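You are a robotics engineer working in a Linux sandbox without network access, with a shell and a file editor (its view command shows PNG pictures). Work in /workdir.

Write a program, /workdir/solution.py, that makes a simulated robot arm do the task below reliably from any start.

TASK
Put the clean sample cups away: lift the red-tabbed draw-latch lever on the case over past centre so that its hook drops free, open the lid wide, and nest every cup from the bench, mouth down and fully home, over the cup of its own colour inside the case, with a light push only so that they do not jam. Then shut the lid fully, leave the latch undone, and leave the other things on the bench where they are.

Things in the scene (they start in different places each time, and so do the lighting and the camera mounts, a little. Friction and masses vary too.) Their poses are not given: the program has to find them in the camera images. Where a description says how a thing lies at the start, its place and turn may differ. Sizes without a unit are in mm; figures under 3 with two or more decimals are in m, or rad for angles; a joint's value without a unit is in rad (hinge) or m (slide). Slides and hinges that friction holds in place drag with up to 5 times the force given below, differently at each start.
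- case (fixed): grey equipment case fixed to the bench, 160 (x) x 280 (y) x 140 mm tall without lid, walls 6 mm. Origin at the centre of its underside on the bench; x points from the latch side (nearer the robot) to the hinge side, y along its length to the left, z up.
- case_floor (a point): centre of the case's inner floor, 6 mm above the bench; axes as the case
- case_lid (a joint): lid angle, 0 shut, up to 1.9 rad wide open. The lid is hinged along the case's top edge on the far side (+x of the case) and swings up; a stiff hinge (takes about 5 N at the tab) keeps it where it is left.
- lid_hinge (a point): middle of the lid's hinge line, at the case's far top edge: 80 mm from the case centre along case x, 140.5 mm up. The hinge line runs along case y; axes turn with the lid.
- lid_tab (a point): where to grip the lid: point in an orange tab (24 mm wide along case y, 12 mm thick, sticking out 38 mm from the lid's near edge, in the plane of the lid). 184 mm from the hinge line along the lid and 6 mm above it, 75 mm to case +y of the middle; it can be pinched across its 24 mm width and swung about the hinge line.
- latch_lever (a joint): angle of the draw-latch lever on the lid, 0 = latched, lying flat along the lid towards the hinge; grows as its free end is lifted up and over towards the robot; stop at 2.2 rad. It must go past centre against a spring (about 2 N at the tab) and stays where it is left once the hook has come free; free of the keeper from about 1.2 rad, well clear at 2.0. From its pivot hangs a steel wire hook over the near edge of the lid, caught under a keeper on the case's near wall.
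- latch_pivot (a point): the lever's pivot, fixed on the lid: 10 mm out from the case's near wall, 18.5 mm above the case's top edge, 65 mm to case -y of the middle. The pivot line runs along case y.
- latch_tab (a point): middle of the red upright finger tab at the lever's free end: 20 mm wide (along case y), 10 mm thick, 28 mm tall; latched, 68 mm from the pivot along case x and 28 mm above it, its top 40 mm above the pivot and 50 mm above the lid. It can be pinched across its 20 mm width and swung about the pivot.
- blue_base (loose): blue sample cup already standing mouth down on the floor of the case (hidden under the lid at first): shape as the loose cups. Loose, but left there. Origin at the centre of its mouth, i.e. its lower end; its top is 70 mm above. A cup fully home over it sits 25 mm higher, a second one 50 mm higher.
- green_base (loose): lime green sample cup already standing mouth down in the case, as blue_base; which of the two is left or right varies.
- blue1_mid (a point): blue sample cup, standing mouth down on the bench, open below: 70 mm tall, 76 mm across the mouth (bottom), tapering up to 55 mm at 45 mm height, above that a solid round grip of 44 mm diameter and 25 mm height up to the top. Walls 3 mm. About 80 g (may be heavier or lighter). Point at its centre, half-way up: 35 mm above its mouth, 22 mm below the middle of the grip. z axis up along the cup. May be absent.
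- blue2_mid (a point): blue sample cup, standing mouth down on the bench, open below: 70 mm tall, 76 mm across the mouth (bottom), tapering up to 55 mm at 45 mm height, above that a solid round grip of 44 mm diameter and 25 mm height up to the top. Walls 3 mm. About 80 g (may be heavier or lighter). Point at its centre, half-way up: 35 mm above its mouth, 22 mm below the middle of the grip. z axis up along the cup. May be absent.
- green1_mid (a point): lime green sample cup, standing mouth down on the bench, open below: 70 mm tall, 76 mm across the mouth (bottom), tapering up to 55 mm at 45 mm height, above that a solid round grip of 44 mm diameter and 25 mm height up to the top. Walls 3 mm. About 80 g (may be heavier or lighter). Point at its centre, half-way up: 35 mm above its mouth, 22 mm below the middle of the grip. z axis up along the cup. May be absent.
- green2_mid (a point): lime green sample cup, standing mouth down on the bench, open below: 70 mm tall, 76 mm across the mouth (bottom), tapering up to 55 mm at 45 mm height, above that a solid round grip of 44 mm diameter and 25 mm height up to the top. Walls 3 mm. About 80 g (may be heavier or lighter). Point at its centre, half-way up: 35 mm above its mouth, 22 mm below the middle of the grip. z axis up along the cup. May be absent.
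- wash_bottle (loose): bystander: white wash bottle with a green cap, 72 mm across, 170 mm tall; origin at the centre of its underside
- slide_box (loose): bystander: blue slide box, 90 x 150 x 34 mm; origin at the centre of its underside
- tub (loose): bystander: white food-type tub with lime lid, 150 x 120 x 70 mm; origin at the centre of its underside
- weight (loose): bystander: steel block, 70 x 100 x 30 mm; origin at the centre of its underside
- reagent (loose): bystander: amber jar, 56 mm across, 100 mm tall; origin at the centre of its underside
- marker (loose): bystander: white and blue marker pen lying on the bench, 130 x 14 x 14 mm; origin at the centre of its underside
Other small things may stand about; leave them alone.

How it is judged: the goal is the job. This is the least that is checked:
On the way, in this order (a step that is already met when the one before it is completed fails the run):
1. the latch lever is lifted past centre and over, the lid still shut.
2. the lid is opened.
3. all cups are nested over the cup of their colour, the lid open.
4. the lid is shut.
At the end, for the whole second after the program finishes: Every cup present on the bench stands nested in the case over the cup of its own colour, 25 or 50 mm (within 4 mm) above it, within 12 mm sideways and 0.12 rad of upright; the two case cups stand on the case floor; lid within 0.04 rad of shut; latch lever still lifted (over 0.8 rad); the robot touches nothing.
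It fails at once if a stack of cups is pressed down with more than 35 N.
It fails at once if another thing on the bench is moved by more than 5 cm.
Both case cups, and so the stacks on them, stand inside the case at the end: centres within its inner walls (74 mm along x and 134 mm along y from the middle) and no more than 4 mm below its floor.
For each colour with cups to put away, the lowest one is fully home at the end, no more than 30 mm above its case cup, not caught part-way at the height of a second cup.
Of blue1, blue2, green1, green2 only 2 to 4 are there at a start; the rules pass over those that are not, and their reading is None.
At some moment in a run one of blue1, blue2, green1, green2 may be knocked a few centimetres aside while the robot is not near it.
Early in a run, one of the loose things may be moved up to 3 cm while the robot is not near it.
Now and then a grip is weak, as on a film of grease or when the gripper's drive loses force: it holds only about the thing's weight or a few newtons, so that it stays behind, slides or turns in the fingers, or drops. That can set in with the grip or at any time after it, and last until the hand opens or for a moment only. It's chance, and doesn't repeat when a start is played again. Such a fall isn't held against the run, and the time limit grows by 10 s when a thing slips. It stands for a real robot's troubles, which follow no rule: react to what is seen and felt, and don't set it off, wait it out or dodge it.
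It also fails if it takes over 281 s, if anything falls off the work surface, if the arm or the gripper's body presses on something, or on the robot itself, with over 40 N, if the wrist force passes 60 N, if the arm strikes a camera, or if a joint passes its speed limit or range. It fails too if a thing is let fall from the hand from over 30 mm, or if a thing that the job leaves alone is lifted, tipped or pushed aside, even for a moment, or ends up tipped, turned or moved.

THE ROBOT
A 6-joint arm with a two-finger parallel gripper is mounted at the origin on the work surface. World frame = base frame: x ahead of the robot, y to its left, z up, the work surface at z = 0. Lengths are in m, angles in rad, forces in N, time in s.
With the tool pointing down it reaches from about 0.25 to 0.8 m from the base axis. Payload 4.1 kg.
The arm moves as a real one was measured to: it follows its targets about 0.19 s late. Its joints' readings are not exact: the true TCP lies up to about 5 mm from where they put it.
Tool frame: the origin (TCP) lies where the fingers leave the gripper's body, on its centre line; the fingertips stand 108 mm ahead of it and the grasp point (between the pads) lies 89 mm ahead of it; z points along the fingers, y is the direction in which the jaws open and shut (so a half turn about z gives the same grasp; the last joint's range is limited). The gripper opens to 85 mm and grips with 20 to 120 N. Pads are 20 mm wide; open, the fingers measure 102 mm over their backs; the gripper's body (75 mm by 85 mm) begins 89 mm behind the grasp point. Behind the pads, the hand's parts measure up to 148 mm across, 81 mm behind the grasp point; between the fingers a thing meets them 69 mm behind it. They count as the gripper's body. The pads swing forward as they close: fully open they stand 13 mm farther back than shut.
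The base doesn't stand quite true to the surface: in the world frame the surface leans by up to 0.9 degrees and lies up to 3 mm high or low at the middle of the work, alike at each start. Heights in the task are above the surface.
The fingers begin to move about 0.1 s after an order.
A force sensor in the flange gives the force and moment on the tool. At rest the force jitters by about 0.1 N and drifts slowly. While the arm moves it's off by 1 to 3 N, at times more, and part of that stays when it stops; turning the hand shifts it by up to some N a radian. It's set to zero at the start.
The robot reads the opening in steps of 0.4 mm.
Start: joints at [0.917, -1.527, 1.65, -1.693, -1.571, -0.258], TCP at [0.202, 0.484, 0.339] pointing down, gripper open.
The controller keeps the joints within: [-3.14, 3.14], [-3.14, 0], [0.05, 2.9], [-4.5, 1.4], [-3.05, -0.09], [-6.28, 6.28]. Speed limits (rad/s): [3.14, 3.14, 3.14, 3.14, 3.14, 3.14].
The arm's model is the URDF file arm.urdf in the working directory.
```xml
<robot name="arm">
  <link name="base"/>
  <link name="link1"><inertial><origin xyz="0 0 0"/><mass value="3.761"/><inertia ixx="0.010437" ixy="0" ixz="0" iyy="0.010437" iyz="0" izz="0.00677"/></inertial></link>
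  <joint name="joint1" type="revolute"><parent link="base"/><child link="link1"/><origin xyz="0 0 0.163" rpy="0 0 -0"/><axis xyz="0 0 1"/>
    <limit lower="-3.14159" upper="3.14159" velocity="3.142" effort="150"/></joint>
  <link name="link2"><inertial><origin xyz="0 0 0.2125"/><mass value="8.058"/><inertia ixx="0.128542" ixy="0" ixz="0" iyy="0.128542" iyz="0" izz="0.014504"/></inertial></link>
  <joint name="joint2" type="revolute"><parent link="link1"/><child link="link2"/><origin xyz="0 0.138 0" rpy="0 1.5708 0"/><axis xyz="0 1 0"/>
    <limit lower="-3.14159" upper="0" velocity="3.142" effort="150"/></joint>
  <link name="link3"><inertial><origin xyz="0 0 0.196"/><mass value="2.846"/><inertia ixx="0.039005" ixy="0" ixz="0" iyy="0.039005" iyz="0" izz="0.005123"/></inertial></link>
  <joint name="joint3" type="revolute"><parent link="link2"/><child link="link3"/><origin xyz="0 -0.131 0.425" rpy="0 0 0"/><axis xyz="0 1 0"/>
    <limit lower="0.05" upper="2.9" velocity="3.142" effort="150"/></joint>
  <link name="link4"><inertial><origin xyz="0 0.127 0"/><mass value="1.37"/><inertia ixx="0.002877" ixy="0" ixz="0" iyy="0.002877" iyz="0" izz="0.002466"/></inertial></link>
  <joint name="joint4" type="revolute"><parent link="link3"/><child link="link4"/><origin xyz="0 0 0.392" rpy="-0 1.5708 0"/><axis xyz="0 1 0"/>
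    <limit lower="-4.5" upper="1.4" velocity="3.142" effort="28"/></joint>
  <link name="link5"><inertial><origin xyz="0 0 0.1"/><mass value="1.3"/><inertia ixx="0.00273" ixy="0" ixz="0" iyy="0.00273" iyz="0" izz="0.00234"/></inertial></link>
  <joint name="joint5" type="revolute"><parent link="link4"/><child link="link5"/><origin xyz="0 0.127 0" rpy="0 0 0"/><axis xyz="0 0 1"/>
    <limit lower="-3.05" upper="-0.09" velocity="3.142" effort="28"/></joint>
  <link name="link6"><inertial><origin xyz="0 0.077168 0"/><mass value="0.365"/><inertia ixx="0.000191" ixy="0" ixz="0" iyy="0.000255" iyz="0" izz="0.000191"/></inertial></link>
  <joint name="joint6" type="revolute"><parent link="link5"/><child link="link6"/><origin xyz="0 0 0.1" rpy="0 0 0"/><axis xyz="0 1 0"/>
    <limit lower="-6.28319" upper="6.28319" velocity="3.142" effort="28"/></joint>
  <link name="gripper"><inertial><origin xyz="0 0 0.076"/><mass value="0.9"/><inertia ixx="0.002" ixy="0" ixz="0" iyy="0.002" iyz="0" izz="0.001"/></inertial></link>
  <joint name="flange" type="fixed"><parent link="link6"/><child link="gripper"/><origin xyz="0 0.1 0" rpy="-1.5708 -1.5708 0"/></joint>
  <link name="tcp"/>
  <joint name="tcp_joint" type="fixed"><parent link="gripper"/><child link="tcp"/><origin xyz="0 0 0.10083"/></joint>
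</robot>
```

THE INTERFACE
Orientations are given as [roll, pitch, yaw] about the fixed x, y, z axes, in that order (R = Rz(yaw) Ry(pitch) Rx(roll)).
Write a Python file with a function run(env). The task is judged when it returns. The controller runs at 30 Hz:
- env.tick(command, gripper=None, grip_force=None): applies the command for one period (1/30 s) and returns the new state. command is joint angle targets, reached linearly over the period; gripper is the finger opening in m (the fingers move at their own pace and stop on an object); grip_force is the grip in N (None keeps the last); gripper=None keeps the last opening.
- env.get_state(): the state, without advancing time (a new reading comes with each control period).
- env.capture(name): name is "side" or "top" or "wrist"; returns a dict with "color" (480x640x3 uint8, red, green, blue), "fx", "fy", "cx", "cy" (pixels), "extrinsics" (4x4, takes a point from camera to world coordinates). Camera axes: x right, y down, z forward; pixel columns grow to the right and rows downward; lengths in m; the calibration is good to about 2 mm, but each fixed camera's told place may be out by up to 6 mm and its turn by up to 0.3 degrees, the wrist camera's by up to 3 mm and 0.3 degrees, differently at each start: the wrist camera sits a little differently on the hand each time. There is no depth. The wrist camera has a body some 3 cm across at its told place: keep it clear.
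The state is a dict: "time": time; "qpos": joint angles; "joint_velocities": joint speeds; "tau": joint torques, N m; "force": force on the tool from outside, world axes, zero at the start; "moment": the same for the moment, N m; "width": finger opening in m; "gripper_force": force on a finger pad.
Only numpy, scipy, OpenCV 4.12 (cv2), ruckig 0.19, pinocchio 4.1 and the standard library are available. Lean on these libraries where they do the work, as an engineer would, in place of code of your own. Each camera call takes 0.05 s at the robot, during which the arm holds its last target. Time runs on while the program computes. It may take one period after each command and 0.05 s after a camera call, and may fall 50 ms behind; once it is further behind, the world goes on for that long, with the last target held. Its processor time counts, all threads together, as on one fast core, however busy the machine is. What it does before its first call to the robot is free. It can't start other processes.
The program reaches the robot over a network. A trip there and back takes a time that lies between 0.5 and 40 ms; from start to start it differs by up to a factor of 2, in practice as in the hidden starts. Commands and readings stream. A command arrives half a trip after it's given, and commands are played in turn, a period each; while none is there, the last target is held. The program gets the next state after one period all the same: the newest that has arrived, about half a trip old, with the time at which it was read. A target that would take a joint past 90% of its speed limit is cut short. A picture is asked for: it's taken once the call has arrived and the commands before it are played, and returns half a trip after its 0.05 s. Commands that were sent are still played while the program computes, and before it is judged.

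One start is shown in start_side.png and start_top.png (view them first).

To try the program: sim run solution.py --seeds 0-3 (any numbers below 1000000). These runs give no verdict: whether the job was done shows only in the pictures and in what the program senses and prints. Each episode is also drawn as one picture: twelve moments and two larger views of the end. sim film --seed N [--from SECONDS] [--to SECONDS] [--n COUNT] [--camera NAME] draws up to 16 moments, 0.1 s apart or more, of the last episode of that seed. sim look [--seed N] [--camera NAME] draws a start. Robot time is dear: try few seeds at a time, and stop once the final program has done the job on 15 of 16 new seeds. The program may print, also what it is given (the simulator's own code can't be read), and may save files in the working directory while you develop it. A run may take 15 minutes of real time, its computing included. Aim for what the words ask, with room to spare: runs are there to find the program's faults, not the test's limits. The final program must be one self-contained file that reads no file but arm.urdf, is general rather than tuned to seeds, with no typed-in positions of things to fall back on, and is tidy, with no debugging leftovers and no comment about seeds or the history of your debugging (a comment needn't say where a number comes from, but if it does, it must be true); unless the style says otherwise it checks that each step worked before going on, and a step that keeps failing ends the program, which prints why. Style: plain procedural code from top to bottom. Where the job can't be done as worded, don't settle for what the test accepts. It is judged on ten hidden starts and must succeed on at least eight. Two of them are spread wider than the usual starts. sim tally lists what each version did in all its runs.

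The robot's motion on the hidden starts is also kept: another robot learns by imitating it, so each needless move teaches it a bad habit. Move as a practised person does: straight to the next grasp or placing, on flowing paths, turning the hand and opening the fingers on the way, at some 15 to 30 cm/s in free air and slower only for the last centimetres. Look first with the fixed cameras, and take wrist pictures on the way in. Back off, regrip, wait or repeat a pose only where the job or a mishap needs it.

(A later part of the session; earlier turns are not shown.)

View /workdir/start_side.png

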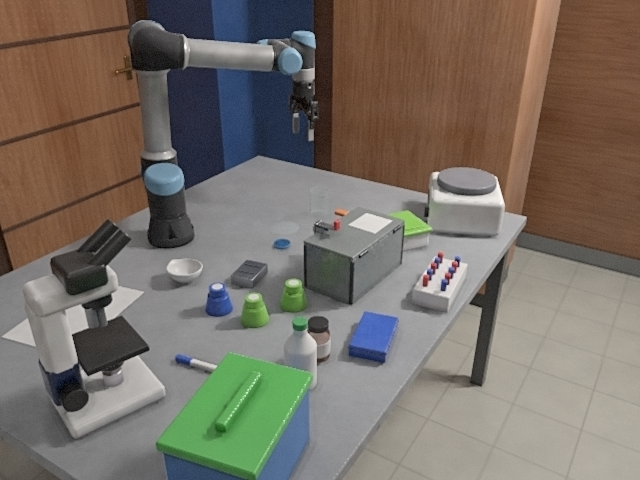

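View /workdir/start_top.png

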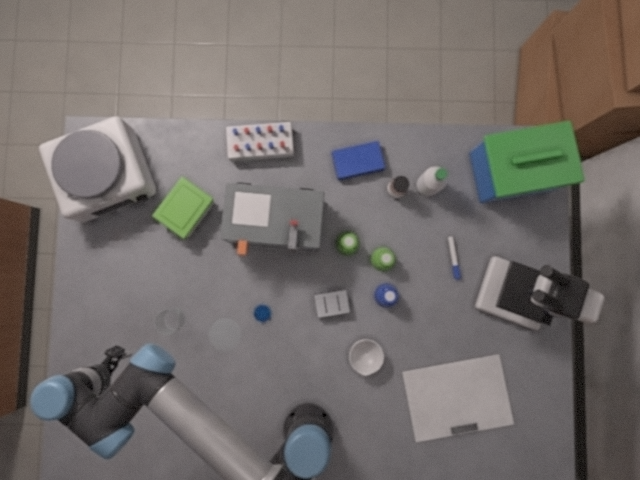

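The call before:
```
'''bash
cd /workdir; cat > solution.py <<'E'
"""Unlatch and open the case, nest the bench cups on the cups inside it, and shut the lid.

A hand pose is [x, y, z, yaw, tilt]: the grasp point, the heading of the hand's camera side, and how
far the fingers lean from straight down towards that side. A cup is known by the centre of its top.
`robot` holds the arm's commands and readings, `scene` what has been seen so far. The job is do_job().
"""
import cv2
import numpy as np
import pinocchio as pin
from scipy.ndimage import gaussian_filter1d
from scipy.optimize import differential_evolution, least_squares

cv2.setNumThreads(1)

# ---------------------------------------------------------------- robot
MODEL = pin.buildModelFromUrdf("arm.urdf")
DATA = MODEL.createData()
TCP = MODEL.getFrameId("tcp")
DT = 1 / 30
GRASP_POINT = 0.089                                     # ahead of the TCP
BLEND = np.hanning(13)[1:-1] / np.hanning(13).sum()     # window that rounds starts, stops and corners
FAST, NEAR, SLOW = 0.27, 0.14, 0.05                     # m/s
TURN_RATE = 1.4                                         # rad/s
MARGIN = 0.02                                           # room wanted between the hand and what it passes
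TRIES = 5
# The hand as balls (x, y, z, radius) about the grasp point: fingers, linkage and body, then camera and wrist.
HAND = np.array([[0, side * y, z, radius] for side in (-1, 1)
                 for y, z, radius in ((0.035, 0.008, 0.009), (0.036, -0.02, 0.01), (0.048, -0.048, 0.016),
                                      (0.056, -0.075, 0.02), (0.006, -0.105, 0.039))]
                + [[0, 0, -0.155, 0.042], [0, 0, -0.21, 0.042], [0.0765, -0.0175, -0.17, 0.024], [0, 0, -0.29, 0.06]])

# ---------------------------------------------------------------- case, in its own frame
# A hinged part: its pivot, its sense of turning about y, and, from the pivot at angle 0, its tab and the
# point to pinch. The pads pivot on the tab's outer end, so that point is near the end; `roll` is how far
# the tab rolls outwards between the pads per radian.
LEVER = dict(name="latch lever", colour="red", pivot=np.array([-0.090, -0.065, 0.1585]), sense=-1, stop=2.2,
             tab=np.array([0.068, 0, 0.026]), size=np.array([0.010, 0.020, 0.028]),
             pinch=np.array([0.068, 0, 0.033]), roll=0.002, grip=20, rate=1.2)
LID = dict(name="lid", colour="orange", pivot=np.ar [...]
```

    """For each cell, the share of a circle round it on which the shade falls outwards by well over `clear`."""
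    slopes = [cv2.Sobel(shade, -1, *axis) / 4 for axis in ((1, 0), (0, 1))]
    size = cv2.sqrt(slopes[0] ** 2 + slopes[1] ** 2 + clear ** 2)
    u, v = np.meshgrid(*[np.arange(-int(radius) - 1, int(radius) + 2)] * 2)
    distance = np.maximum(np.hypot(u, v), 1)
    band = np.maximum(1 - np.abs(distance - radius), 0)
    return -sum(cv2.filter2D(slope / size, -1, band * along / distance / band.sum())
                for slope, along in zip(slopes, (u, v)))


def edge_offsets(shot, shade, points, outward, slack):
    """How far out from each point, within the slack, the shade falls most steeply."""
    offsets = np.linspace(-slack, slack, 33)
    pixels = project(shot, points[:, None] + outward[:, None] * offsets[:, None]).astype(np.float32)
    fall = -np.diff(cv2.remap(shade, pixels, None, cv2.INTER_LINEAR, borderMode=cv2.BORDER_REPLICATE), axis=1)
    weights = np.maximum(fall - 0.5 * fall.max(axis=1, keepdims=True), 0) + 1e-9
    return weights @ (offsets[1:] + offsets[:-1]) / 2 / weights.sum(axis=1)


def mount_correction(shot, q):
    """How the wrist camera really sits on the hand, from the edges of the fully open pads in its picture."""
    on_hand = dict(shot, extrinsics=np.linalg.inv(tcp_frame(q)) @ shot["extrinsics"])
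    shade = cv2.GaussianBlur(np.log(shot["color"][:, :, 1].astype(np.float32) + 10), (0, 0), 1.2)
    slope = np.dstack([cv2.Sobel(shade, -1, 1, 0), cv2.Sobel(shade, -1, 0, 1)])
    across = np.linspace(-0.004, 0.004, 21)
    shifts = np.stack(np.meshgrid(across, across, [-0.0015, 0, 0.0015]), axis=-1).reshape(-1, 3)
    score = np.zeros(len(shifts))
    for side in (-1, 1):
        pad = np.array([[0.0085, side * 0.0426, 0.0913], [-0.0085, side * 0.0426, 0.0913],
                        [-0.0085, side * 0.0426, 0.061]])
        for ends in (pad[:2], pad[1:]):
            du, dv = np.diff(project(on_hand, ends), axis=0)[0]
            outward = side * np.array([-dv, du]) / np.hypot(du, dv)
            pixels = project(on_hand, np.linspace(*ends, 12)[1:-1] - shifts[:, None]).astype(np.float32)
            score += np.tanh(cv2.remap(slope, pixels, None, cv2.INTER_LINEAR) @ outward).mean(axis=1)
    correction = np.eye(4)
    correction[:3, 3] = shifts[score.argmax()] @ on_hand["extrinsics"][:3, :3]
    return correction


# ================================================================ seeing the case
def tab_pixels(shot, case, part, angle):
    return project(shot, on_part(case, part, angle, part["tab"] + CORNERS * part["size"]))


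def tab_outline(shot, case, part, angle, slack):
    """The outline of the part's tab, if it shows within slack pixels of where it should."""
    expected = tab_pixels(shot, case, part, angle)
    low = np.clip(expected.min(axis=0) - slack, 0, [630, 470]).astype(int)
    high = np.maximum(expected.max(axis=0) + slack, low + 8).astype(int)
    found = blobs(tint(shot["color"][low[1]:high[1], low[0]:high[0]], part["colour"]), 0.16)
    return min((outline + low for outline in found), default=None,
               key=lambda outline: np.abs(extent(outline) - extent(expected)).sum())


def find_case(top):
    """Rough place of the case from the top camera: a red and an orange tab the right way apart."""
    red_at, orange_at = (part["pivot"] + part["tab"] for part in (LEVER, LID))
    reds = [at_height(top, middle(outline), red_at[2] + 0.01)
            for outline in blobs(tint(top["color"], "red"), 0.13) if np.ptp(outline, axis=0).max() < 20]
    oranges = [at_height(top, middle(outline), orange_at[2])
               for outline in blobs(tint(top["color"], "orange"), 0.15) if 7 < np.ptp(outline, axis=0).max() < 25]
    span = red_at - orange_at
    best, least = None, 0.02
    for orange in oranges:
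        for red in reds:
            yaw = wrap(np.arctan2(red[1] - orange[1], red[0] - orange[0]) - np.arctan2(span[1], span[0]))
            place = (red + orange - turn(0, 0, yaw) @ (red_at + orange_at)) / 2
            misfit = abs(apart(red, orange) - apart(red_at, orange_at))
            if abs(yaw) < 1 and np.hypot(*place[:2]) < 0.85 and misfit < least:
                best, least = np.array([place[0], place[1], 0, yaw]), misfit
    return best


def refine_case(shot, case):
    """The case's place from a wrist picture: first from both tabs, then from the label's edges. None without tabs."""
    outlines = [tab_outline(shot, case, part, 0, 45) for part in (LEVER, LID)]
    if any(outline is None for outline in outlines):
        return None
    middles = np.array([middle(outline) for outline in outlines])

    def tab_misfit(guess):
        return (np.array([middle(tab_pixels(shot, guess, part, 0)) for part in (LEVER, LID)]) - middles).ravel()
    case = least_squares(tab_misfit, case, method="lm").x
    if abs(case[2]) > 0.02:
        return None

    outward = np.repeat([[1, 0, 0], [0, 1, 0], [-1, 0, 0], [0, -1, 0]], 12, axis=0)
    rim = LABEL + LABEL_HALF * (outward + np.tile(np.linspace(-0.85, 0.85, 12), 4)[:, None] * outward[:, [1, 0, 2]])
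    offsets = edge_offsets(shot, channels(shot["color"])[1], to_world(case, rim), outward @ turn(0, 0, case[3]).T, 0.006)
    edges = project(shot, to_world(case, rim + outward * offsets[:, None]))
    in_view = np.all((edges > 3) & (edges < [636, 476]), axis=1)

    def label_misfit(guess):
        seen = to_case(guess, at_height(shot, edges, guess[2] + LABEL[2]))
        return ((seen - rim) * outward).sum(axis=1) * in_view * 1000
    fit = least_squares(label_misfit, case, loss="cauchy", f_scale=0.5, x_scale=[1, 1, 1, 10])
    sides_seen = (((np.abs(fit.fun) < 0.6) & in_view).reshape(4, 12).sum(axis=1) >= 5).sum()
    return fit.x if sides_seen >= 3 else case


def part_angle(shot, case, part):
    """The angle at which the part's tab matches the wrist picture; None if it doesn't show."""
    angles = np.arange(0, part["stop"] + 0.01, 0.02)
    expected = extent(np.array([tab_pixels(shot, case, part, angle) for angle in angles]))
    best, least = None, 16
    for outline in blobs(tint(shot["color"], part["colour"]), 0.16)[:8]:
        misfits = np.abs(expected - extent(outline)).mean(axis=1)
        if misfits.min() < least:
            best, least = angles[misfits.argmin()], misfits.min()
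    return best


def lid_gap(first_side, side, case):
    """The nearly shut lid's angle, from how far its tab is from where the side camera first saw it."""
    before, after = (tab_outline(shot, case, LID, 0, 16) for shot in (first_side, side))
    if before is None or after is None:
        return None
    per_rad = (middle(tab_pixels(side, case, LID, 0.05)) - middle(tab_pixels(side, case, LID, 0))) / 0.05
    return (middle(after) - middle(before)) @ per_rad / (per_rad @ per_rad)


# ================================================================ seeing the cups and their neighbours
def find_tops(shot, colour, centre, span):
    """Tops of upright cups at about the height of centre, clearest first: a white disc with the colour round it."""
    cell = 0.0025
    view, corner = plan_view(shot, centre, span, cell)
    strength = tint(view, colour)
    score = roundness(paleness(view, colour), DISC_RADIUS / cell, 2)
    tops = []
    for _ in range(16):
        _, best, _, spot = cv2.minMaxLoc(score)
        if best < 0.85:
            break
        cv2.circle(score, spot, 12, 0, -1)
        rim = np.float32([spot + BEARINGS * radius / cell for radius in (0.019, 0.023, 0.028)])
        around = cv2.remap(strength, rim, None, cv2.INTER_LINEAR).max(axis=0)
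        if np.percentile(around, 25) > 0.06 + abs(strength[spot[1], spot[0]]):
            tops.append(corner + [spot[0] * cell, spot[1] * cell, 0])
    return tops


def measure_top(shot, colour, rough):
    """The centre of a cup's disc from a wrist picture, with its height from its size; as given if it is unclear."""
    pale = paleness(shot["color"], colour)
    eye, top = shot["extrinsics"][:3, 3], rough
    spokes = np.c_[np.cos(np.arange(48) * np.pi / 24), np.sin(np.arange(48) * np.pi / 24), np.zeros(48)]
    terms = spokes + UP
    for slack in (0.005, 0.003, 0.002):
        bloom = 0.5 * np.linalg.norm(top - eye) / shot["fx"]        # the white spreads by half a pixel
        radii = DISC_RADIUS - bloom + edge_offsets(shot, pale, top + DISC_RADIUS * spokes, spokes, slack)
        circle = least_squares(lambda c: terms @ c - radii, [0, 0, np.median(radii)], jac=lambda c: terms,
                               loss="soft_l1", f_scale=0.0003, x_scale=0.001, gtol=1e-12)
        top = eye + (top + [*circle.x[:2], 0] - eye) * DISC_RADIUS / circle.x[2]
    return top if np.mean(np.abs(circle.fun) < 0.0006) > 0.65 else rough


def sight_cup(shot, colour, expected, within):
    """The top of the upright cup near the expected place, from a wrist picture; None if there is none."""
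    top = nearest(find_tops(shot, colour, expected, 2 * within + 0.06), expected, within)
    return None if top is None else measure_top(shot, colour, top)


def held_top(robot, colour):
    """Where the held cup's top is from the grasp point; None if it doesn't show between the pads."""
    shot = look(robot, "wrist")
    hand = shot["extrinsics"] @ np.linalg.inv(robot["camera"])
    grasp_point = hand[:3, 3] + GRASP_POINT * hand[:3, 2]
    top = sight_cup(shot, colour, grasp_point, 0.02)
    return None if top is None else top - grasp_point


def find_tall_things(top, centre, cups):
    """Places of the wash bottle's green cap and of the jar's black one, if they show around centre."""
    cell = 0.003
    found = {}
    for kind, height, radius, least in (("bottle", 0.17, 0.016, 0.85), ("jar", 0.10, 0.023, 0.7)):
        view, corner = plan_view(top, np.array([*centre[:2], height]), 0.7, cell)
        r, g, b = (np.log(channel + 10) for channel in channels(view))
        if kind == "bottle":
            score = roundness(g - r, radius / cell, 0.02) * (cv2.blur(np.minimum(g - r, g - b + 0.05), (5, 5)) > 0.08)
        else:
            score = roundness(-g, radius / cell, 0.05) * (cv2.blur(np.abs(g - r) + np.abs(g - b), (7, 7)) < 0.2)
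        for cup in cups:            # a cup's shadow is round and dark too
            cv2.circle(score, np.round((cup["top"] - corner)[:2] / cell).astype(int).tolist(), int(0.066 / cell), 0, -1)
        _, best, _, spot = cv2.minMaxLoc(score)
        if best > least:
            found[kind] = corner + [spot[0] * cell, spot[1] * cell, 0]
    return found


def survey(top, scene, centre, span):
    """Bring the bench cups and the tall things up to date from a top picture. Hidden ones keep their places."""
    case, cups = scene["case"], scene["cups"]
    for colour in COLOURS:
        seen = [place for place in find_tops(top, colour, np.array([*centre[:2], case[2] + CUP_HEIGHT]), span)
                if np.hypot(*place[:2]) < 0.88 and not in_case(case, place)]
        known = [cup for cup in cups if cup["colour"] == colour]
        for _, i, j in sorted((apart(cup["top"], place), i, j)
                              for i, cup in enumerate(known) for j, place in enumerate(seen)):
            if known[i] is not None and seen[j] is not None:
                known[i]["top"] = seen[j]
                known[i] = seen[j] = None
        room = 2 - len(known) - scene["nested"][colour]
        cups += [dict(colour=colour, top=place, berth=place) for place in seen if place is not None][:room]
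    if cups:
        places = np.array([cup["top"] for cup in cups])
        scene["centre"] = (places.min(axis=0) + places.max(axis=0)) / 2
        for kind, place in find_tall_things(top, scene["centre"], cups).items():
            if apart(place, scene["tall"].get(kind, place)) < 0.05:
                scene["tall"][kind] = place
    scene["surveys"].append((top, [cup["top"] for cup in cups] + list(scene["stacks"].values())))


def sight_stacks(shot, scene):
    """Bring the places of the stacks in the case up to date. Returns how much higher each looks than it should."""
    case, excess = scene["case"], {}
    for colour in COLOURS:
        height = case[2] + CASE_FLOOR + CUP_HEIGHT + NEST_STEP * scene["nested"][colour]
        tops = [top for top in find_tops(shot, colour, np.array([*case[:2], height + 0.01]), 0.36) if in_case(case, top)]
        top = nearest(tops, scene["stacks"][colour], 0.045) if colour in scene["stacks"] else nearest(tops, case, 0.15)
        if top is not None:
            top = measure_top(shot, colour, top)
            excess[colour] = top[2] - height
            scene["stacks"][colour] = np.array([*along_sight(shot, top, (top[2] + height) / 2)[:2], height])
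    return excess


# ================================================================ seeing a cup that has fallen
def cup_picture(shot, top, axis, shrink=1):
    """A cup as the camera would see it: 1 where it is coloured, -1 on its white disc, 0 elsewhere."""
    across = turn(0, np.arccos(np.clip(axis[2], -1, 1)), np.arctan2(axis[1], axis[0]))[:, :2]
    rings = np.vstack([CUP_RINGS, [0, DISC_RADIUS]])
    points = top - rings[:, :1, None] * axis + rings[:, 1:, None] * (BEARINGS @ across.T)
    pixels = np.round(project(shot, points) * 16 / shrink).astype(np.int32)
    picture = np.zeros((480 // shrink, 640 // shrink), np.float32)
    for piece in (pixels[:2], pixels[2:4]):
        cv2.fillConvexPoly(picture, cv2.convexHull(piece.reshape(-1, 2)), 1, shift=4)
    if axis @ (shot["extrinsics"][:3, 3] - top) > 0:
        cv2.fillConvexPoly(picture, pixels[4], -1, shift=4)
    return picture


def covered_by(shot, tops, grow):
    """The pixels that upright cups or stacks with those tops take up."""
    covered = np.zeros((480, 640), np.uint8)
    for top in tops:
        for z in (top[2], min(top[2], CASE_FLOOR + CUP_HEIGHT)):
            covered[cup_picture(shot, np.array([*top[:2], z]), UP) != 0] = 1
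    return cv2.dilate(covered, np.ones((2 * grow + 1,) * 2, np.uint8)) > 0


def standing(scene, but):
    return [cup["top"] for cup in scene["cups"] if cup is not but] + list(scene["stacks"].values())


def stray_spot(top, scene, cup):
    """Where the top camera shows a cup-sized patch of the cup's colour that nothing else accounts for."""
    stray = (tint(top["color"], cup["colour"]) > 0.2) & ~covered_by(top, standing(scene, cup), 3)
    for earlier, tops in scene["surveys"]:
        other_things = (tint(earlier["color"], cup["colour"]) > 0.2) & ~covered_by(earlier, tops, 5)
        stray &= cv2.dilate(other_things.astype(np.uint8), np.ones((5, 5), np.uint8)) == 0
    stray = cv2.morphologyEx(stray.astype(np.uint8), cv2.MORPH_OPEN, np.ones((4, 4), np.uint8))
    _, _, boxes, centres = cv2.connectedComponentsWithStats(stray)
    if len(boxes) < 2 or boxes[1:, 4].max() < 90:
        return None
    return at_height(top, centres[1 + boxes[1:, 4].argmax()], scene["case"][2] + 0.045)


def fit_cup(shots, scene, cup, spot):
    """The top and the axis of the cup near the spot, however it lies, from its outline in wrist pictures."""
    evidence = []
    for shot in shots:
        coloured = np.clip((tint(shot["color"], cup["colour"]) - 0.15) / 0.05, -1, 1)
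        others = covered_by(shot, standing(scene, cup), 2)
        same = covered_by(shot, [other["top"] for other in scene["cups"]
                                 if other is not cup and other["colour"] == cup["colour"]]
                          + [scene["stacks"][cup["colour"]]], 2)
        coloured[same | (others & (coloured < 0))] = 0
        evidence.append(cv2.resize(coloured, None, fx=0.5, fy=0.5, interpolation=cv2.INTER_NEAREST))

    def placed(guess):
        """The guess is the middle's x and y, the height of the cup's lowest point, its lean and its heading."""
        axis = turn(0, guess[3], guess[4])[:, 2]
        top_height = guess[2] + (CUP_RINGS[:, 0] * axis[2] + CUP_RINGS[:, 1] * np.sin(guess[3])).max()
        return np.array([*(guess[:2] + axis[:2] * CUP_HEIGHT / 2), scene["case"][2] + top_height]), axis

    def misfit(guess):
        return -sum(np.vdot(cup_picture(shot, *placed(guess), 2), weights) for shot, weights in zip(shots, evidence))
    bounds = [(spot[0] - 0.04, spot[0] + 0.04), (spot[1] - 0.04, spot[1] + 0.04), (-0.003, 0.09), (0, np.pi), (-4, 4)]
    fit = differential_evolution(misfit, bounds, strategy="currenttobest1bin", popsize=14, maxiter=70, tol=0.002,
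                                 recombination=0.9, polish=False, seed=0)
    if -fit.fun < 0.35 * sum(np.abs(cup_picture(shot, *placed(fit.x), 2)).sum() for shot in shots):
        return None
    return placed(fit.x)


# ================================================================ keeping clear
def solids(scene, but=None):
    """What the hand must keep clear of, as rounded boxes: centres, axes, half sizes and roundings."""
    case, lid = scene["case"], scene["lid"]
    axes = turn(0, 0, case[3])
    boxes = []
    for side in (-1, 1):
        boxes.append((to_world(case, [side * 0.077, 0, 0.07]), axes, [0.003, 0.14, 0.07], 0))
        boxes.append((to_world(case, [0, side * 0.137, 0.07]), axes, [0.08, 0.003, 0.07], 0))
    for centre, half in (([-0.08, -0.075, 0.004], [0.08, 0.14, 0.004]),         # the lid
                         ([-0.19, -0.14, 0.02], [0.04, 0.016, 0.06])):          # the open latch and its hook
        boxes.append((on_part(case, LID, lid, np.array(centre)), axes @ turn(0, lid, 0), half, 0))
    # What stands to the right of all the cups hasn't been measured, so the hand stays out of there.
    right = min([case[1] - 0.3] + [cup[key][1] for cup in scene["cups"] for key in ("top", "berth")]) - 0.09
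    boxes.append(([case[0], right - 0.2, 0.2], np.eye(3), [0.25, 0.2, 0.2], 0))
    posts = [(cup["top"], cup["top"][2] - 0.02, 0.03) for cup in scene["cups"] if cup is not but]
    posts += [(scene["tall"][kind], height, radius) for kind, height, radius
              in (("jar", 0.09, 0.03), ("bottle", 0.11, 0.038), ("bottle", 0.16, 0.02)) if kind in scene["tall"]]
    boxes += [([*place[:2], height / 2], np.eye(3), [0, 0, height / 2], radius) for place, height, radius in posts]
    return [np.array(column) for column in zip(*boxes)]


def hand_balls(poses, loaded):
    """Centres (per pose) and radii of balls that stand for the hand, the wrist and, if loaded, a cup's mouth."""
    axes = np.array([hand_axes(pose) for pose in poses])
    centres = poses[:, None, :3] + HAND[:, :3] @ axes.transpose(0, 2, 1)
    wrist = centres[:, -1]
    heading = np.arctan2(wrist[:, 1], wrist[:, 0]) - np.arcsin(0.134 / np.maximum(np.hypot(*wrist.T[:2]), 0.14))
    link = np.cross(axes[:, :, 2], np.c_[-np.sin(heading), np.cos(heading), 0 * heading])
    joint4 = wrist - 0.1 * link / np.linalg.norm(link, axis=1, keepdims=True)
    centres, radii = np.concatenate([centres, joint4[:, None]], axis=1), np.append(HAND[:, 3], 0.065)
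    if loaded:
        mouth = np.c_[0.034 * BEARINGS[::2], np.full(8, HOLD_DEPTH - CUP_HEIGHT + 0.005)]
        centres = np.concatenate([centres, poses[:, None, :3] + mouth], axis=1)
        radii = np.append(radii, np.full(8, 0.005))
    return centres, radii


def gaps(boxes, poses, loaded=False):
    """The room between the hand and each box, at each of the poses."""
    centres, radii = hand_balls(poses, loaded)
    places, axes, halves, roundings = boxes
    outside = np.maximum(np.abs((centres.reshape(-1, 3) - places[:, None]) @ axes) - halves[:, None], 0)
    distances = np.sqrt(np.einsum("bpi,bpi->bp", outside, outside)).reshape(len(places), len(poses), -1)
    return ((distances - radii).min(axis=2) - roundings[:, None]).T


def stances_round(case, point, tilts):
    return np.array([[*point, case[3] + angle, tilt] for tilt in tilts for angle in np.arange(-12, 12) * np.pi / 12])


def best_stance(robot, boxes, stances, costs):
    """The cheapest of the hand poses, counting the turn to it and any lack of room on the way in and out."""
    behind = np.array([backed(stance, 0.05) for stance in stances])
    room = np.min([gaps(boxes, poses) for poses in (stances, behind, raised(stances, 0.08))], axis=0)
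    centres, radii = hand_balls(stances, False)
    over_clutter = (centres[:, 10:, 2] - radii[10:]).min(axis=1) - 0.09     # body and wrist stay above low things
    costs = (costs + np.abs(stances[:, 3] - aim(robot)[3]) / TURN_RATE
             + 200 * np.maximum(MARGIN - room, 0).sum(axis=1) + 100 * np.maximum(-over_clutter, 0))
    for stance in stances[np.argsort(costs)]:
        q = robot["q"]
        for pose in [*np.linspace(aim(robot), raised(stance, 0.13), 5)[1:], stance]:
            q = q if q is None else joints_for(pose, q)
        if q is not None:
            return stance
    give_up(f"the place {np.round(stances[0, :3], 3)} is out of reach")


def best_route(boxes, case, start, end, loaded=False):
    """The poses of the quickest clear way up from start, across, and down to end."""
    def levels(pose):
        return [pose] + [raised(pose, z - pose[2]) for z in (0.16, 0.2, 0.24, 0.28, 0.33) if z > pose[2] + 0.015]

    def progress(route):
        legs = np.diff([start, *route], axis=0)
        return np.maximum(np.linalg.norm(legs[:, :3], axis=1), np.abs(legs[:, 3:]).max(axis=1) * FAST / TURN_RATE).cumsum()

    routes = []
    for up in levels(start):
        for over in levels(end):
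            crest = raised((up + over) / 2, abs(up[2] - over[2]) / 2)
            past_lid = np.array([*to_world(case, [-0.02, -0.2, 0])[:2], *crest[2:]])
            routes += [[up, over, end], [up, crest, over, end], [up, past_lid, over, end]]
    wanted = np.minimum(MARGIN, gaps(boxes, np.array([start, end]), loaded).min(axis=0) - 0.002)
    best, least = None, np.inf
    for route in sorted(routes, key=lambda route: progress(route)[-1]):
        along = np.append(0, progress(route))
        if along[-1] > least:
            break
        poses = np.array([np.interp(np.arange(0, along[-1] + 0.02, 0.02), along, values)
                          for values in np.array([start, *route]).T]).T
        poses = gaussian_filter1d(poses, 1.5, axis=0, mode="nearest")      # the arm cuts corners
        cost = along[-1] + 20 * np.maximum(wanted - gaps(boxes, poses, loaded).min(axis=0), 0).sum()
        if cost < least:
            best, least = route, cost
    return best


def go_to(robot, scene, pose, but=None, loaded=False):
    travel(robot, best_route(solids(scene, but), scene["case"], aim(robot), pose, loaded))


# ================================================================ lever and lid
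def tab_pose(case, part, angle):
    """The hand on the part's tab. It leans more the farther off the case is, which keeps the arm in reach."""
    lean = np.clip(0.4 + 1.5 * (np.hypot(*case[:2]) - 0.56), 0.1, 0.75)
    tilt = lean if part is LID else lean - 0.25 + 0.4 * (angle - 1.2)
    return np.array([*on_part(case, part, angle, part["pinch"]), case[3], tilt])


def swing(robot, case, part, start, end):
    """Pinch the tab, coming from just behind it, and swing it round, letting it turn between the pads."""
    width = part["size"][1]
    move(robot, backed(tab_pose(case, part, start), 0.015), NEAR)
    move(robot, tab_pose(case, part, start), SLOW)
    arrive(robot, 0.004)
    rest = force(robot, 4)
    if not close_on(robot, width, part["grip"]):
        print(f"the fingers missed the {part['name']}'s tab")
        return
    sideways = turn(0, 0, case[3])[:, 1]
    pivot = to_world(case, part["pivot"])
    way = np.sign(end - start)
    angle, yielded, drags = start, np.zeros(2), []
    while way * (end - angle) > 0:
        # Ease off towards the end; a shutting lid creeps onto its seat.
        pace = max((end - angle) / 0.15, 0.2) if way > 0 else max((angle - 0.01) / 0.15, 0.06)
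        angle += way * DT * part["rate"] * min(pace, abs(angle - start) / 0.1 + 0.4, 1)
        pose = tab_pose(case, part, angle)
        outward = (pose[:3] - pivot) / np.linalg.norm(pose[:3] - pivot)
        step(robot, shifted(pose, (yielded + [part["roll"] * (angle - start), 0]) @ [outward, sideways]))
        if robot["state"]["width"] < width - 0.007:
            print(f"the {part['name']}'s tab slipped from the fingers")
            halt(robot)
            return
        # Yield to forces across the arc; the force along it tells when the lid is down.
        spoke = (hand_at(robot) - pivot) / np.linalg.norm(hand_at(robot) - pivot)
        load = force(robot) - rest
        across = np.array([spoke @ load, sideways @ load])
        give = np.sign(across) * np.clip(np.abs(across) - 2.5, 0, 25) * 0.0003 * DT
        yielded += give
        robot["trail"][:, :3] += give @ [spoke, sideways]
        drags.append(-way * part["sense"] * np.cross(sideways, spoke) @ load)
        seated = way < 0 and angle < 0.03 and len(drags) > 10 and drags[-1] > np.median(drags) + 5
        if seated or drags[-1] > 38:
            halt(robot)
            return
    arrive(robot, 0.003)


def set_part(robot, case, part, angle, end, slack):
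    """Swing the part from its angle to within slack of the end and let go, taking hold again if it stays behind.

    Returns the angle reached, with the open fingers still round the tab or just clear of it.
    """
    for _ in range(TRIES):
        swing(robot, case, part, angle, end)
        let_go(robot, TAB_OPENING)
        angle = part_angle(look(robot, "wrist"), case, part)
        if angle is not None and abs(angle - max(end, 0)) < slack:
            return angle
        for clear in (backed(aim(robot), 0.06), raised(backed(aim(robot), 0.12), 0.03)):
            move(robot, clear, NEAR)
            arrive(robot, 0.003)
            angle = part_angle(look(robot, "wrist"), case, part)
            if angle is not None:
                break
        else:
            give_up(f"the {part['name']}'s tab is not to be seen")
        if abs(angle - max(end, 0)) < slack:
            return angle
        print(f"the {part['name']} stands at {angle:.2f} rad: taking hold again")
        above = backed(tab_pose(case, part, angle), 0.06)
        height = max(above[2], aim(robot)[2])
        travel(robot, [raised(aim(robot), height - aim(robot)[2]), raised(above, height - above[2]), above])
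    give_up(f"the {part['name']} would not go to {max(end, 0):.2f} rad")


# ================================================================ cups
def lookout(case, x, y):
    """A pose from which the wrist camera looks down on that place in the case's frame, clear of the fingers."""
    return np.array([*to_world(case, [x - 0.04, y, 0.28]), case[3], 0])


def is_empty(robot):
    return robot["state"]["width"] < CUP_WIDTH - 0.008


def plan_pick(robot, scene, cup):
    """The pose for grasping the upright cup, and the way to a pose above it."""
    boxes = solids(scene, cup)
    stances = stances_round(scene["case"], cup["top"] - HOLD_DEPTH * UP, (0, -0.2))
    grasp = best_stance(robot, boxes, stances, 3 * np.abs(stances[:, 4]))
    return grasp, best_route(boxes, scene["case"], aim(robot), raised(grasp, 0.06))


def pick(robot, scene, cup):
    """Go to the upright cup, sighting it on the way in, and grip it. False if it isn't there or isn't gripped."""
    robot["opening"] = CUP_OPENING
    grasp, route = plan_pick(robot, scene, cup)
    travel(robot, route)
    for within in (0.06, 0.003):
        arrive(robot, within)
        shot = look(robot, "wrist")
        top = sight_cup(shot, cup["colour"], cup["top"], 0.07)
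        if top is not None:
            break
    else:
        print(f"the {cup['colour']} cup is not where it was")
        return False
    moved = apart(top, cup["top"])
    cup["top"] = along_sight(shot, top, (top[2] + cup["top"][2]) / 2)
    grasp[:3] = cup["top"] - HOLD_DEPTH * UP
    if moved > 0.025:
        print(f"the {cup['colour']} cup has moved by {moved * 1000:.0f} mm")
        grasp, route = plan_pick(robot, scene, cup)
        travel(robot, route)
    move(robot, raised(grasp, 0.04), NEAR)
    move(robot, raised(grasp, 0.012), NEAR)
    move(robot, grasp, SLOW)
    arrive(robot, 0.004)
    return close_on(robot, CUP_WIDTH, CUP_GRIP)


def carry(robot, scene, cup, goal):
    """Lift the held cup and take it to the goal. False if it leaves the fingers."""
    lifted = raised(aim(robot), 0.04)
    route = best_route(solids(scene, cup), scene["case"], lifted, goal, loaded=True)
    if move(robot, lifted, 0.18, is_empty) or travel(robot, route, is_empty):
        print(f"the {cup['colour']} cup slipped from the fingers")
        halt(robot)
        return False
    return True


def set_down(robot, seat):
    """Lower the held cup to the seat, ever more slowly, until a light push meets something."""
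    rest = force(robot, 4)[2]
    for height, speed, push in ((0.055, 0.18, 6), (0.02, 0.09, 5), (0.004, 0.04, 4), (-0.012, 0.01, 3)):
        if aim(robot)[2] > seat[2] + height and move(robot, raised(seat, height), speed,
                                                     lambda robot: is_empty(robot) or force(robot)[2] - rest > push):
            break
    halt(robot)


def nest(robot, scene, cup):
    """Carry the held cup to the stack of its colour and push it lightly home. False if it left the fingers."""
    colour, case = cup["colour"], scene["case"]
    tilt = aim(robot)[4]
    for _ in range(TRIES):
        home = scene["stacks"][colour] + NEST_STEP * UP
        seat = best_stance(robot, solids(scene, cup), stances_round(case, home - HOLD_DEPTH * UP, [tilt]), 0)
        if not carry(robot, scene, cup, raised(seat, 0.095)):
            return False
        arrive(robot, 0.06)
        in_hand = held_top(robot, colour)
        if in_hand is not None:
            seat[:3] = home - in_hand
        set_down(robot, seat)
        if is_empty(robot):
            print(f"the {colour} cup slipped from the fingers")
            return False
        in_hand = held_top(robot, colour)
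        top = hand_at(robot) + (HOLD_DEPTH * UP if in_hand is None else in_hand)
        if abs(top[2] - home[2]) < 0.009:
            scene["stacks"][colour][:2] = top[:2]
            return True
        print(f"the {colour} cup stopped {(top[2] - home[2]) * 1000:.0f} mm from home: looking at the stack again")
        if not carry(robot, scene, cup, lookout(case, -0.02, to_case(case, home)[1]) + [0, 0, 0, 0, tilt]):
            return False
        arrive(robot, 0.003)
        sight_stacks(look(robot, "wrist"), scene)
    give_up(f"the {colour} cup would not go home on its stack")


def stand_up(robot, scene, cup, top, axis):
    """Take a leaning or lying cup by its grip and set it down on its mouth where it first stood."""
    case, boxes = scene["case"], solids(scene, cup)
    lean, heading = np.arccos(axis[2]), np.arctan2(axis[1], axis[0])
    if lean > 2.3:
        give_up(f"the {cup['colour']} cup has landed mouth up, and its grip can't be reached")
    stances = np.array([[*(top - 0.007 * axis), case[3] + wrap(heading + (sign > 0) * np.pi - case[3]), sign * tilt]
                        for sign in (-1, 1) for tilt in np.linspace(0.01, min(lean, 0.8), 6)])
    grasp = best_stance(robot, boxes, stances, -3 * np.abs(stances[:, 4]))
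    robot["opening"] = CUP_OPENING + 0.006
    go_to(robot, scene, backed(grasp, 0.07), cup)
    move(robot, backed(grasp, 0.025), NEAR)
    rest = force(robot, 4)
    if move(robot, grasp, 0.03, lambda robot: np.linalg.norm(force(robot) - rest) > 8):
        halt(robot)
    arrive(robot, 0.002)
    if not close_on(robot, CUP_WIDTH, CUP_GRIP):
        return
    # The hand turns the cup most of the way; from the rest of its lean the cup rocks onto its mouth.
    to_turn = lean - abs(grasp[4])
    tilt = min(to_turn, max(0.7, to_turn - 0.4), 1.1)
    left = to_turn - tilt
    height = case[2] + (CUP_HEIGHT - 0.007) * np.cos(left) + CUP_RINGS[0, 1] * np.sin(left)
    seat = best_stance(robot, boxes, stances_round(case, [*cup["berth"][:2], height], [-np.sign(grasp[4]) * tilt]), 0)
    seat[:2] -= np.sign(grasp[4]) * height * np.sin(left) * np.array([np.cos(seat[3]), np.sin(seat[3])])
    if carry(robot, scene, cup, raised(seat, 0.08)):
        arrive(robot, 0.03)
        set_down(robot, seat)
        cup["top"] = cup["berth"]


def find_again(robot, scene, cup):
    """Find a cup that has been lost, and stand it up if need be. True if it has dropped home on its stack."""
    colour, case = cup["colour"], scene["case"]
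    bench_top = case[2] + CUP_HEIGHT
    for _ in range(TRIES):
        # Most often it stands on the bench just below the hand.
        let_go(robot, CUP_OPENING)
        last = hand_at(robot)
        move(robot, backed(aim(robot), np.clip(0.15 - last[2], 0, 0.07)), NEAR)
        arrive(robot, 0.003)
        wait(robot, 0.3)
        shot = look(robot, "wrist")
        tops = [measure_top(shot, colour, top) for top in find_tops(shot, colour, np.array([*last[:2], bench_top]), 0.4)]
        top = nearest([top for top in tops if abs(top[2] - bench_top) < 0.007 and not in_case(case, top)
                       and nearest(standing(scene, cup), top, 0.04) is None], last, 0.2)
        if top is not None:
            cup["top"] = top
            return False

        # Or it has come down on its own stack.
        go_to(robot, scene, lookout(case, 0, 0), cup)
        arrive(robot, 0.003)
        excess = sight_stacks(look(robot, "wrist"), scene).get(colour, 0)
        if abs(excess - NEST_STEP) < 0.011:
            return True
        if excess > NEST_STEP:
            cup["top"] = scene["stacks"][colour] + excess * UP
            return False

        # Otherwise the top camera shows where it is, with the arm out of the way if need be.
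        spot = stray_spot(look(robot, "top"), scene, cup) if not in_case(case, last) else None
        if spot is None:
            go_to(robot, scene, lookout(case, -0.1, 0.3), cup)
            arrive(robot, 0.003)
            spot = stray_spot(look(robot, "top"), scene, cup)
        if spot is None:
            give_up(f"the {colour} cup is nowhere to be seen")
        x, y, _ = to_case(case, spot)
        shots = []
        for side in (0.035, -0.035):
            go_to(robot, scene, lookout(case, x, y + side), cup)
            arrive(robot, 0.002)
            shots.append(look(robot, "wrist"))
        fallen = fit_cup(shots, scene, cup, spot)
        if fallen is None:
            give_up(f"can't make out how the {colour} cup lies")
        cup["top"], axis = fallen
        if axis[2] > np.cos(0.13):
            return False
        print(f"the {colour} cup leans by {np.arccos(axis[2]):.2f} rad: standing it up")
        stand_up(robot, scene, cup, cup["top"], axis)
    give_up(f"the {colour} cup could not be stood up again")


def put_away(robot, scene, cup):
    """Nest one cup on its stack, and look over the bench while the fingers open."""
    for _ in range(TRIES):
        if (pick(robot, scene, cup) and nest(robot, scene, cup)) or find_again(robot, scene, cup):
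            break
    else:
        give_up(f"the {cup['colour']} cup could not be put away")
    scene["cups"] = [other for other in scene["cups"] if other is not cup]
    scene["stacks"][cup["colour"]][2] += NEST_STEP
    scene["nested"][cup["colour"]] += 1
    robot["opening"] = CUP_OPENING
    step(robot, aim(robot))
    survey(look(robot, "top"), scene, scene["centre"], 0.6)
    let_go(robot, CUP_OPENING)
    move(robot, backed(aim(robot), 0.02), NEAR)


# ================================================================ the job
def do_job(env):
    state = env.get_state()
    q = np.array(state["qpos"])
    robot = dict(env=env, state=state, q=q, trail=np.tile(pose_at(q), (len(BLEND), 1)), opening=TAB_OPENING,
                 grip=CUP_GRIP, forces=np.zeros((8, 3)), mount=np.eye(4))

    # Find the case and the cups.
    top, first_side, wrist = look(robot, "top"), look(robot, "side"), look(robot, "wrist")
    robot["mount"] = mount_correction(wrist, q)
    robot["camera"] = np.linalg.inv(tcp_frame(q)) @ wrist["extrinsics"] @ robot["mount"]
    case = find_case(top)
    if case is None:
        give_up("the top camera shows no case")
    scene = dict(case=case, lid=0.0, cups=[], stacks={}, nested=dict.fromkeys(COLOURS, 0), tall={}, surveys=[])
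    survey(top, scene, case, 1.5)
    if not scene["cups"]:
        give_up("the top camera shows no cups")

    # Lift the latch lever over, sighting the case on the way in.
    move(robot, backed(tab_pose(case, LEVER, 0), 0.06), FAST)
    for within in (0.05, 0.002):
        arrive(robot, within)
        refined = refine_case(look(robot, "wrist"), case)
        if refined is not None:
            break
    else:
        give_up("the wrist camera doesn't show the case's tabs")
    case = scene["case"] = refined
    lever = set_part(robot, case, LEVER, 0, LEVER_OVER, 0.25)
    move(robot, backed(aim(robot), 0.055), NEAR)

    # Open the lid.
    move(robot, backed(tab_pose(case, LID, 0), 0.085), FAST)
    scene["lid"] = set_part(robot, case, LID, 0, LID_WIDE, 0.14)
    survey(look(robot, "top"), scene, scene["centre"], 0.6)
    move(robot, backed(aim(robot), 0.04), NEAR)

    # See the cups in the case in passing.
    move(robot, lookout(case, 0.01, -0.03), FAST)
    for within in (0.06, 0.002):
        arrive(robot, within)
        sight_stacks(look(robot, "wrist"), scene)
        if len(scene["stacks"]) == len(COLOURS):
            break
    else:
        give_up("the wrist camera doesn't show both cups in the case")

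    # Put the cups away, the nearest first so that none stands in the way of the next.
    while scene["cups"]:
        put_away(robot, scene, min(scene["cups"], key=lambda cup: apart(cup["top"], case)))

    # Shut the lid.
    move(robot, raised(aim(robot), 0.03), FAST)
    robot["opening"] = TAB_OPENING
    go_to(robot, scene, backed(tab_pose(case, LID, scene["lid"]), 0.05))
    for _ in range(TRIES):
        set_part(robot, case, LID, scene["lid"], LID_PAST_SHUT, 0.05)
        move(robot, backed(aim(robot), 0.06), NEAR)
        arrive(robot, 0.002)
        side = look(robot, "side")
        scene["lid"] = lid_gap(first_side, side, case)
        if scene["lid"] is None or scene["lid"] < 0.025:
            break
        print(f"the lid is still {scene['lid']:.3f} rad open: taking hold again")
    else:
        give_up("the lid would not shut fully")
    if tab_outline(side, case, LEVER, lever, 16) is None:
        give_up("the side camera doesn't show the latch lever still lifted")
    print(f"done: {sum(scene['nested'].values())} cups nested, lid shut, latch undone")


def run(env):
    try:
        do_job(env)
    except RuntimeError as why:
        print("stopped:", why)
E
cat > mk.py <<'E'
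# builds dev.py = program + recorder (+ staged mishaps given in MISHAP)
import sys,os
src=open(sys.argv[1]).read()
open('dev.py','w').write(src+'''
_run=run
MISHAP=%r
def run(env):
    import pickle,types,builtins
    L=[];P=[];G=globals();M=dict(open=0,n=0,todo=None);rng=np.random.default_rng(int(abs(env.get_state()['force'][0])*1e7))
    def tick(q,g=None,f=None):
        if M['todo'] is not None and M['todo'](): M['todo']=None;M['open']=9;pr('STAGED slip at',pose_at(env.get_state()['qpos']))
        if M['open']>0 and g==0: M['open']-=1;g=M['w']
        s=env.tick(q,g,f);L.append((np.array(q),g,f,s));return s
    def capture(n):
        c=env.capture(n);P.append((n,env.get_state()['time'],c));return c
    def pr(*a): builtins.print('[%%.1f]'%%env.get_state()['time'],*a)
    G['print']=pr
    def spy(name,show):
        f=G[name]
        def g(*a,**k): r=f(*a,**k);pr(name,show(a,r));return r
        G[name]=g
    spy('part_angle',lambda a,r:r);spy('lid_gap',lambda a,r:r);spy('fit_cup',lambda a,r:r);spy('stray_spot',lambda a,r:r);spy('sight_stacks',lambda a,r:{k:round(float(v),4) for k,v in r.items()})
    H=[]
    f0=G['held_top']
    def held(*a): r=f0(*a);H.append(r);return r
    G['held_top']=held
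    f1=G['nest']
    def nest(robot,scene,cup):
        home=scene['stacks'][cup['colour']]+NEST_STEP*UP;M['n']+=1;t0=env.get_state()['time']
        if 'drop' in MISHAP and M['n']<=3 and not cup.get('was'):
            cup['was']=1;p0=hand_at(robot);fr=rng.uniform(.0,.9);M['w']=.046
            M['todo']=lambda: apart(pose_at(robot['q']),p0)>fr*apart(home,p0) and robot['opening']==0 and pose_at(robot['q'])[2]>p0[2]+.02
        if 'miss' in MISHAP and not cup.get('was'): cup['was']=1;scene['stacks'][cup['colour']][:2]+=turn(0,0,rng.uniform(0,6.3))[:2,0]*rng.uniform(.008,.022)
        k=len(L);r=f1(robot,scene,cup);M['todo']=None
        if r: pr('nested',cup['colour'],'top-home',None if H[-1] is None else (hand_at(robot)+H[-1]-home)*1e3,'in hand',None if H[-2] is None else H[-2]*1e3,'Fz %%.0f'%%(max(x[3]['force'][2] for x in L[k+20:])-np.median([x[3]['force'][2] for x in L[-30:]])),'yaw %%.2f tilt %%.1f'%%(aim(robot)[3]-scene['case'][3],aim(robot)[4]))
        return r
    G['nest']=nest
    f2=G['swing'];done=set()
    def swing(robot,case,part,a,b):
        if 'tab' in MISHAP and (part['name'],b) not in done:
            done.add((part['name'],b));at=a+(b-a)*rng.uniform(.05,.9);M['w']=.03
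            M['todo']=lambda: robot['opening']==0 and np.linalg.norm(pose_at(robot['q'])[:3]-tab_pose(case,part,at)[:3])<.012
        f2(robot,case,part,a,b);M['todo']=None
    G['swing']=swing
    np.set_printoptions(precision=3,suppress=True,linewidth=160)
    key='%%08d'%%np.random.default_rng().integers(1e8);builtins.print('KEY',key)
    try: _run(types.SimpleNamespace(tick=tick,capture=capture,get_state=env.get_state))
    finally: pickle.dump((L,P),open('data/r%%s.pkl'%%key,'wb'))
'''%os.environ.get('MISHAP',''))
E
sed -i 's/p3.py/solution.py/' tr.py tr2.py; ./go.sh solution.py 29,34-36 | grep -v -E "drawn|printed"
```

```text
seed 29: ran (58.23 s, 0.07 s of it while the program computed)
  peaks (forces smoothed over 0.04 s; joint_speed as a share of its limit): {'wrist_N': 25.81, 'joint_speed': 0.22}
    [6.3] part_angle 2.02
    [11.9] part_angle 1.84
    [13.2] sight_stacks {'blue': 0.007, 'green': -0.0046}
    [21.2] nested green top-home [-0.108 -0.218 -6.77 ] in hand [-2.391 -0.961 -3.19 ] Fz 10 yaw 0.52 tilt 0.0
    [30.3] nested blue top-home [ 0.005 -0.004 -4.992] in hand [-0.498 -0.092  0.249] Fz 9 yaw 0.52 tilt -0.0
    [39.6] nested blue top-home [-0.24  -0.217 -7.   ] in hand [-0.978 -0.584 -0.257] Fz 2 yaw 0.52 tilt 0.0
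    [49.9] nested green top-home [-0.018  0.009 -7.02 ] in hand [-0.776 -0.465  0.145] Fz 7 yaw 0.52 tilt 0.0
    [55.9] part_angle 0.0
    [56.9] lid_gap 0.002020836968711032
    [56.9] done: 4 cups nested, lid shut, latch undone
seed 34: ran (37.41 s, 0.07 s of it while the program computed)
  peaks (forces smoothed over 0.04 s; joint_speed as a share of its limit): {'wrist_N': 26.05, 'joint_speed': 0.23}
    [6.5] part_angle 2.04
    [12.1] part_angle 1.86
    [13.4] sight_stacks {'blue': -0.0078, 'green': -0.0088}
    [20.4] nested green top-home [ 0.193  0.046 -3.465] in hand [-0.719 -0.944  1.611] Fz 8 yaw 0.52 tilt 0.0
    [29.0] nested green top-home [ 0.144  0.042 -1.801] in hand [-0.197 -0.557  1.678] Fz 8 yaw 0.52 tilt 0.0
    [35.1] part_angle 0.0
    [36.1] lid_gap -9.286846848911249e-05
    [36.1] done: 2 cups nested, lid shut, latch undone
seed 35: ran (37.64 s, 0.08 s of it while the program computed)
  peaks (forces smoothed over 0.04 s; joint_speed as a share of its limit): {'wrist_N': 32.88, 'joint_speed': 0.34}
    [6.7] part_angle 2.02
    [12.3] part_angle 1.86
    [13.7] sight_stacks {'blue': -0.0115, 'green': -0.0123}
    [20.7] nested blue top-home [ 0.14   0.091 -0.597] in hand [-0.37  -0.079  2.496] Fz 9 yaw 0.52 tilt 0.0
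    [28.8] nested green top-home [ 0.016 -0.053 -3.283] in hand [-0.202 -0.308  2.491] Fz 9 yaw 0.52 tilt 0.0
    [35.3] part_angle 0.0
    [36.3] lid_gap -0.0004942389433623725
    [36.3] done: 2 cups nested, lid shut, latch undone
seed 36: ran (52.78 s, 0.11 s of it while the program computed)
  peaks (forces smoothed over 0.04 s; joint_speed as a share of its limit): {'wrist_N': 27.14, 'joint_speed': 0.32}
    [6.5] part_angle 2.06
    [12.1] part_angle 1.86
    [13.4] sight_stacks {'blue': -0.0081, 'green': -0.0095}
    [19.7] nested blue top-home [ 0.284  0.05  -2.212] in hand [-0.922 -0.987  1.606] Fz 11 yaw 0.79 tilt 0.0
    [27.3] nested green top-home [-0.196 -0.39  -1.19 ] in hand [-0.552 -0.602  2.574] Fz 4 yaw 0.79 tilt 0.0
    [35.5] nested blue top-home [-0.139 -0.368 -0.271] in hand [-0.342 -0.203  3.199] Fz 3 yaw 0.79 tilt 0.0
    [44.5] nested green top-home [ 0.04  0.03 -2.23] in hand [-0.06  -0.364  2.354] Fz 9 yaw 0.79 tilt 0.0
    [50.5] part_angle 0.0
    [51.5] lid_gap 0.004384630218218645
    [51.5] done: 4 cups nested, lid shut, latch undone
4 run
```

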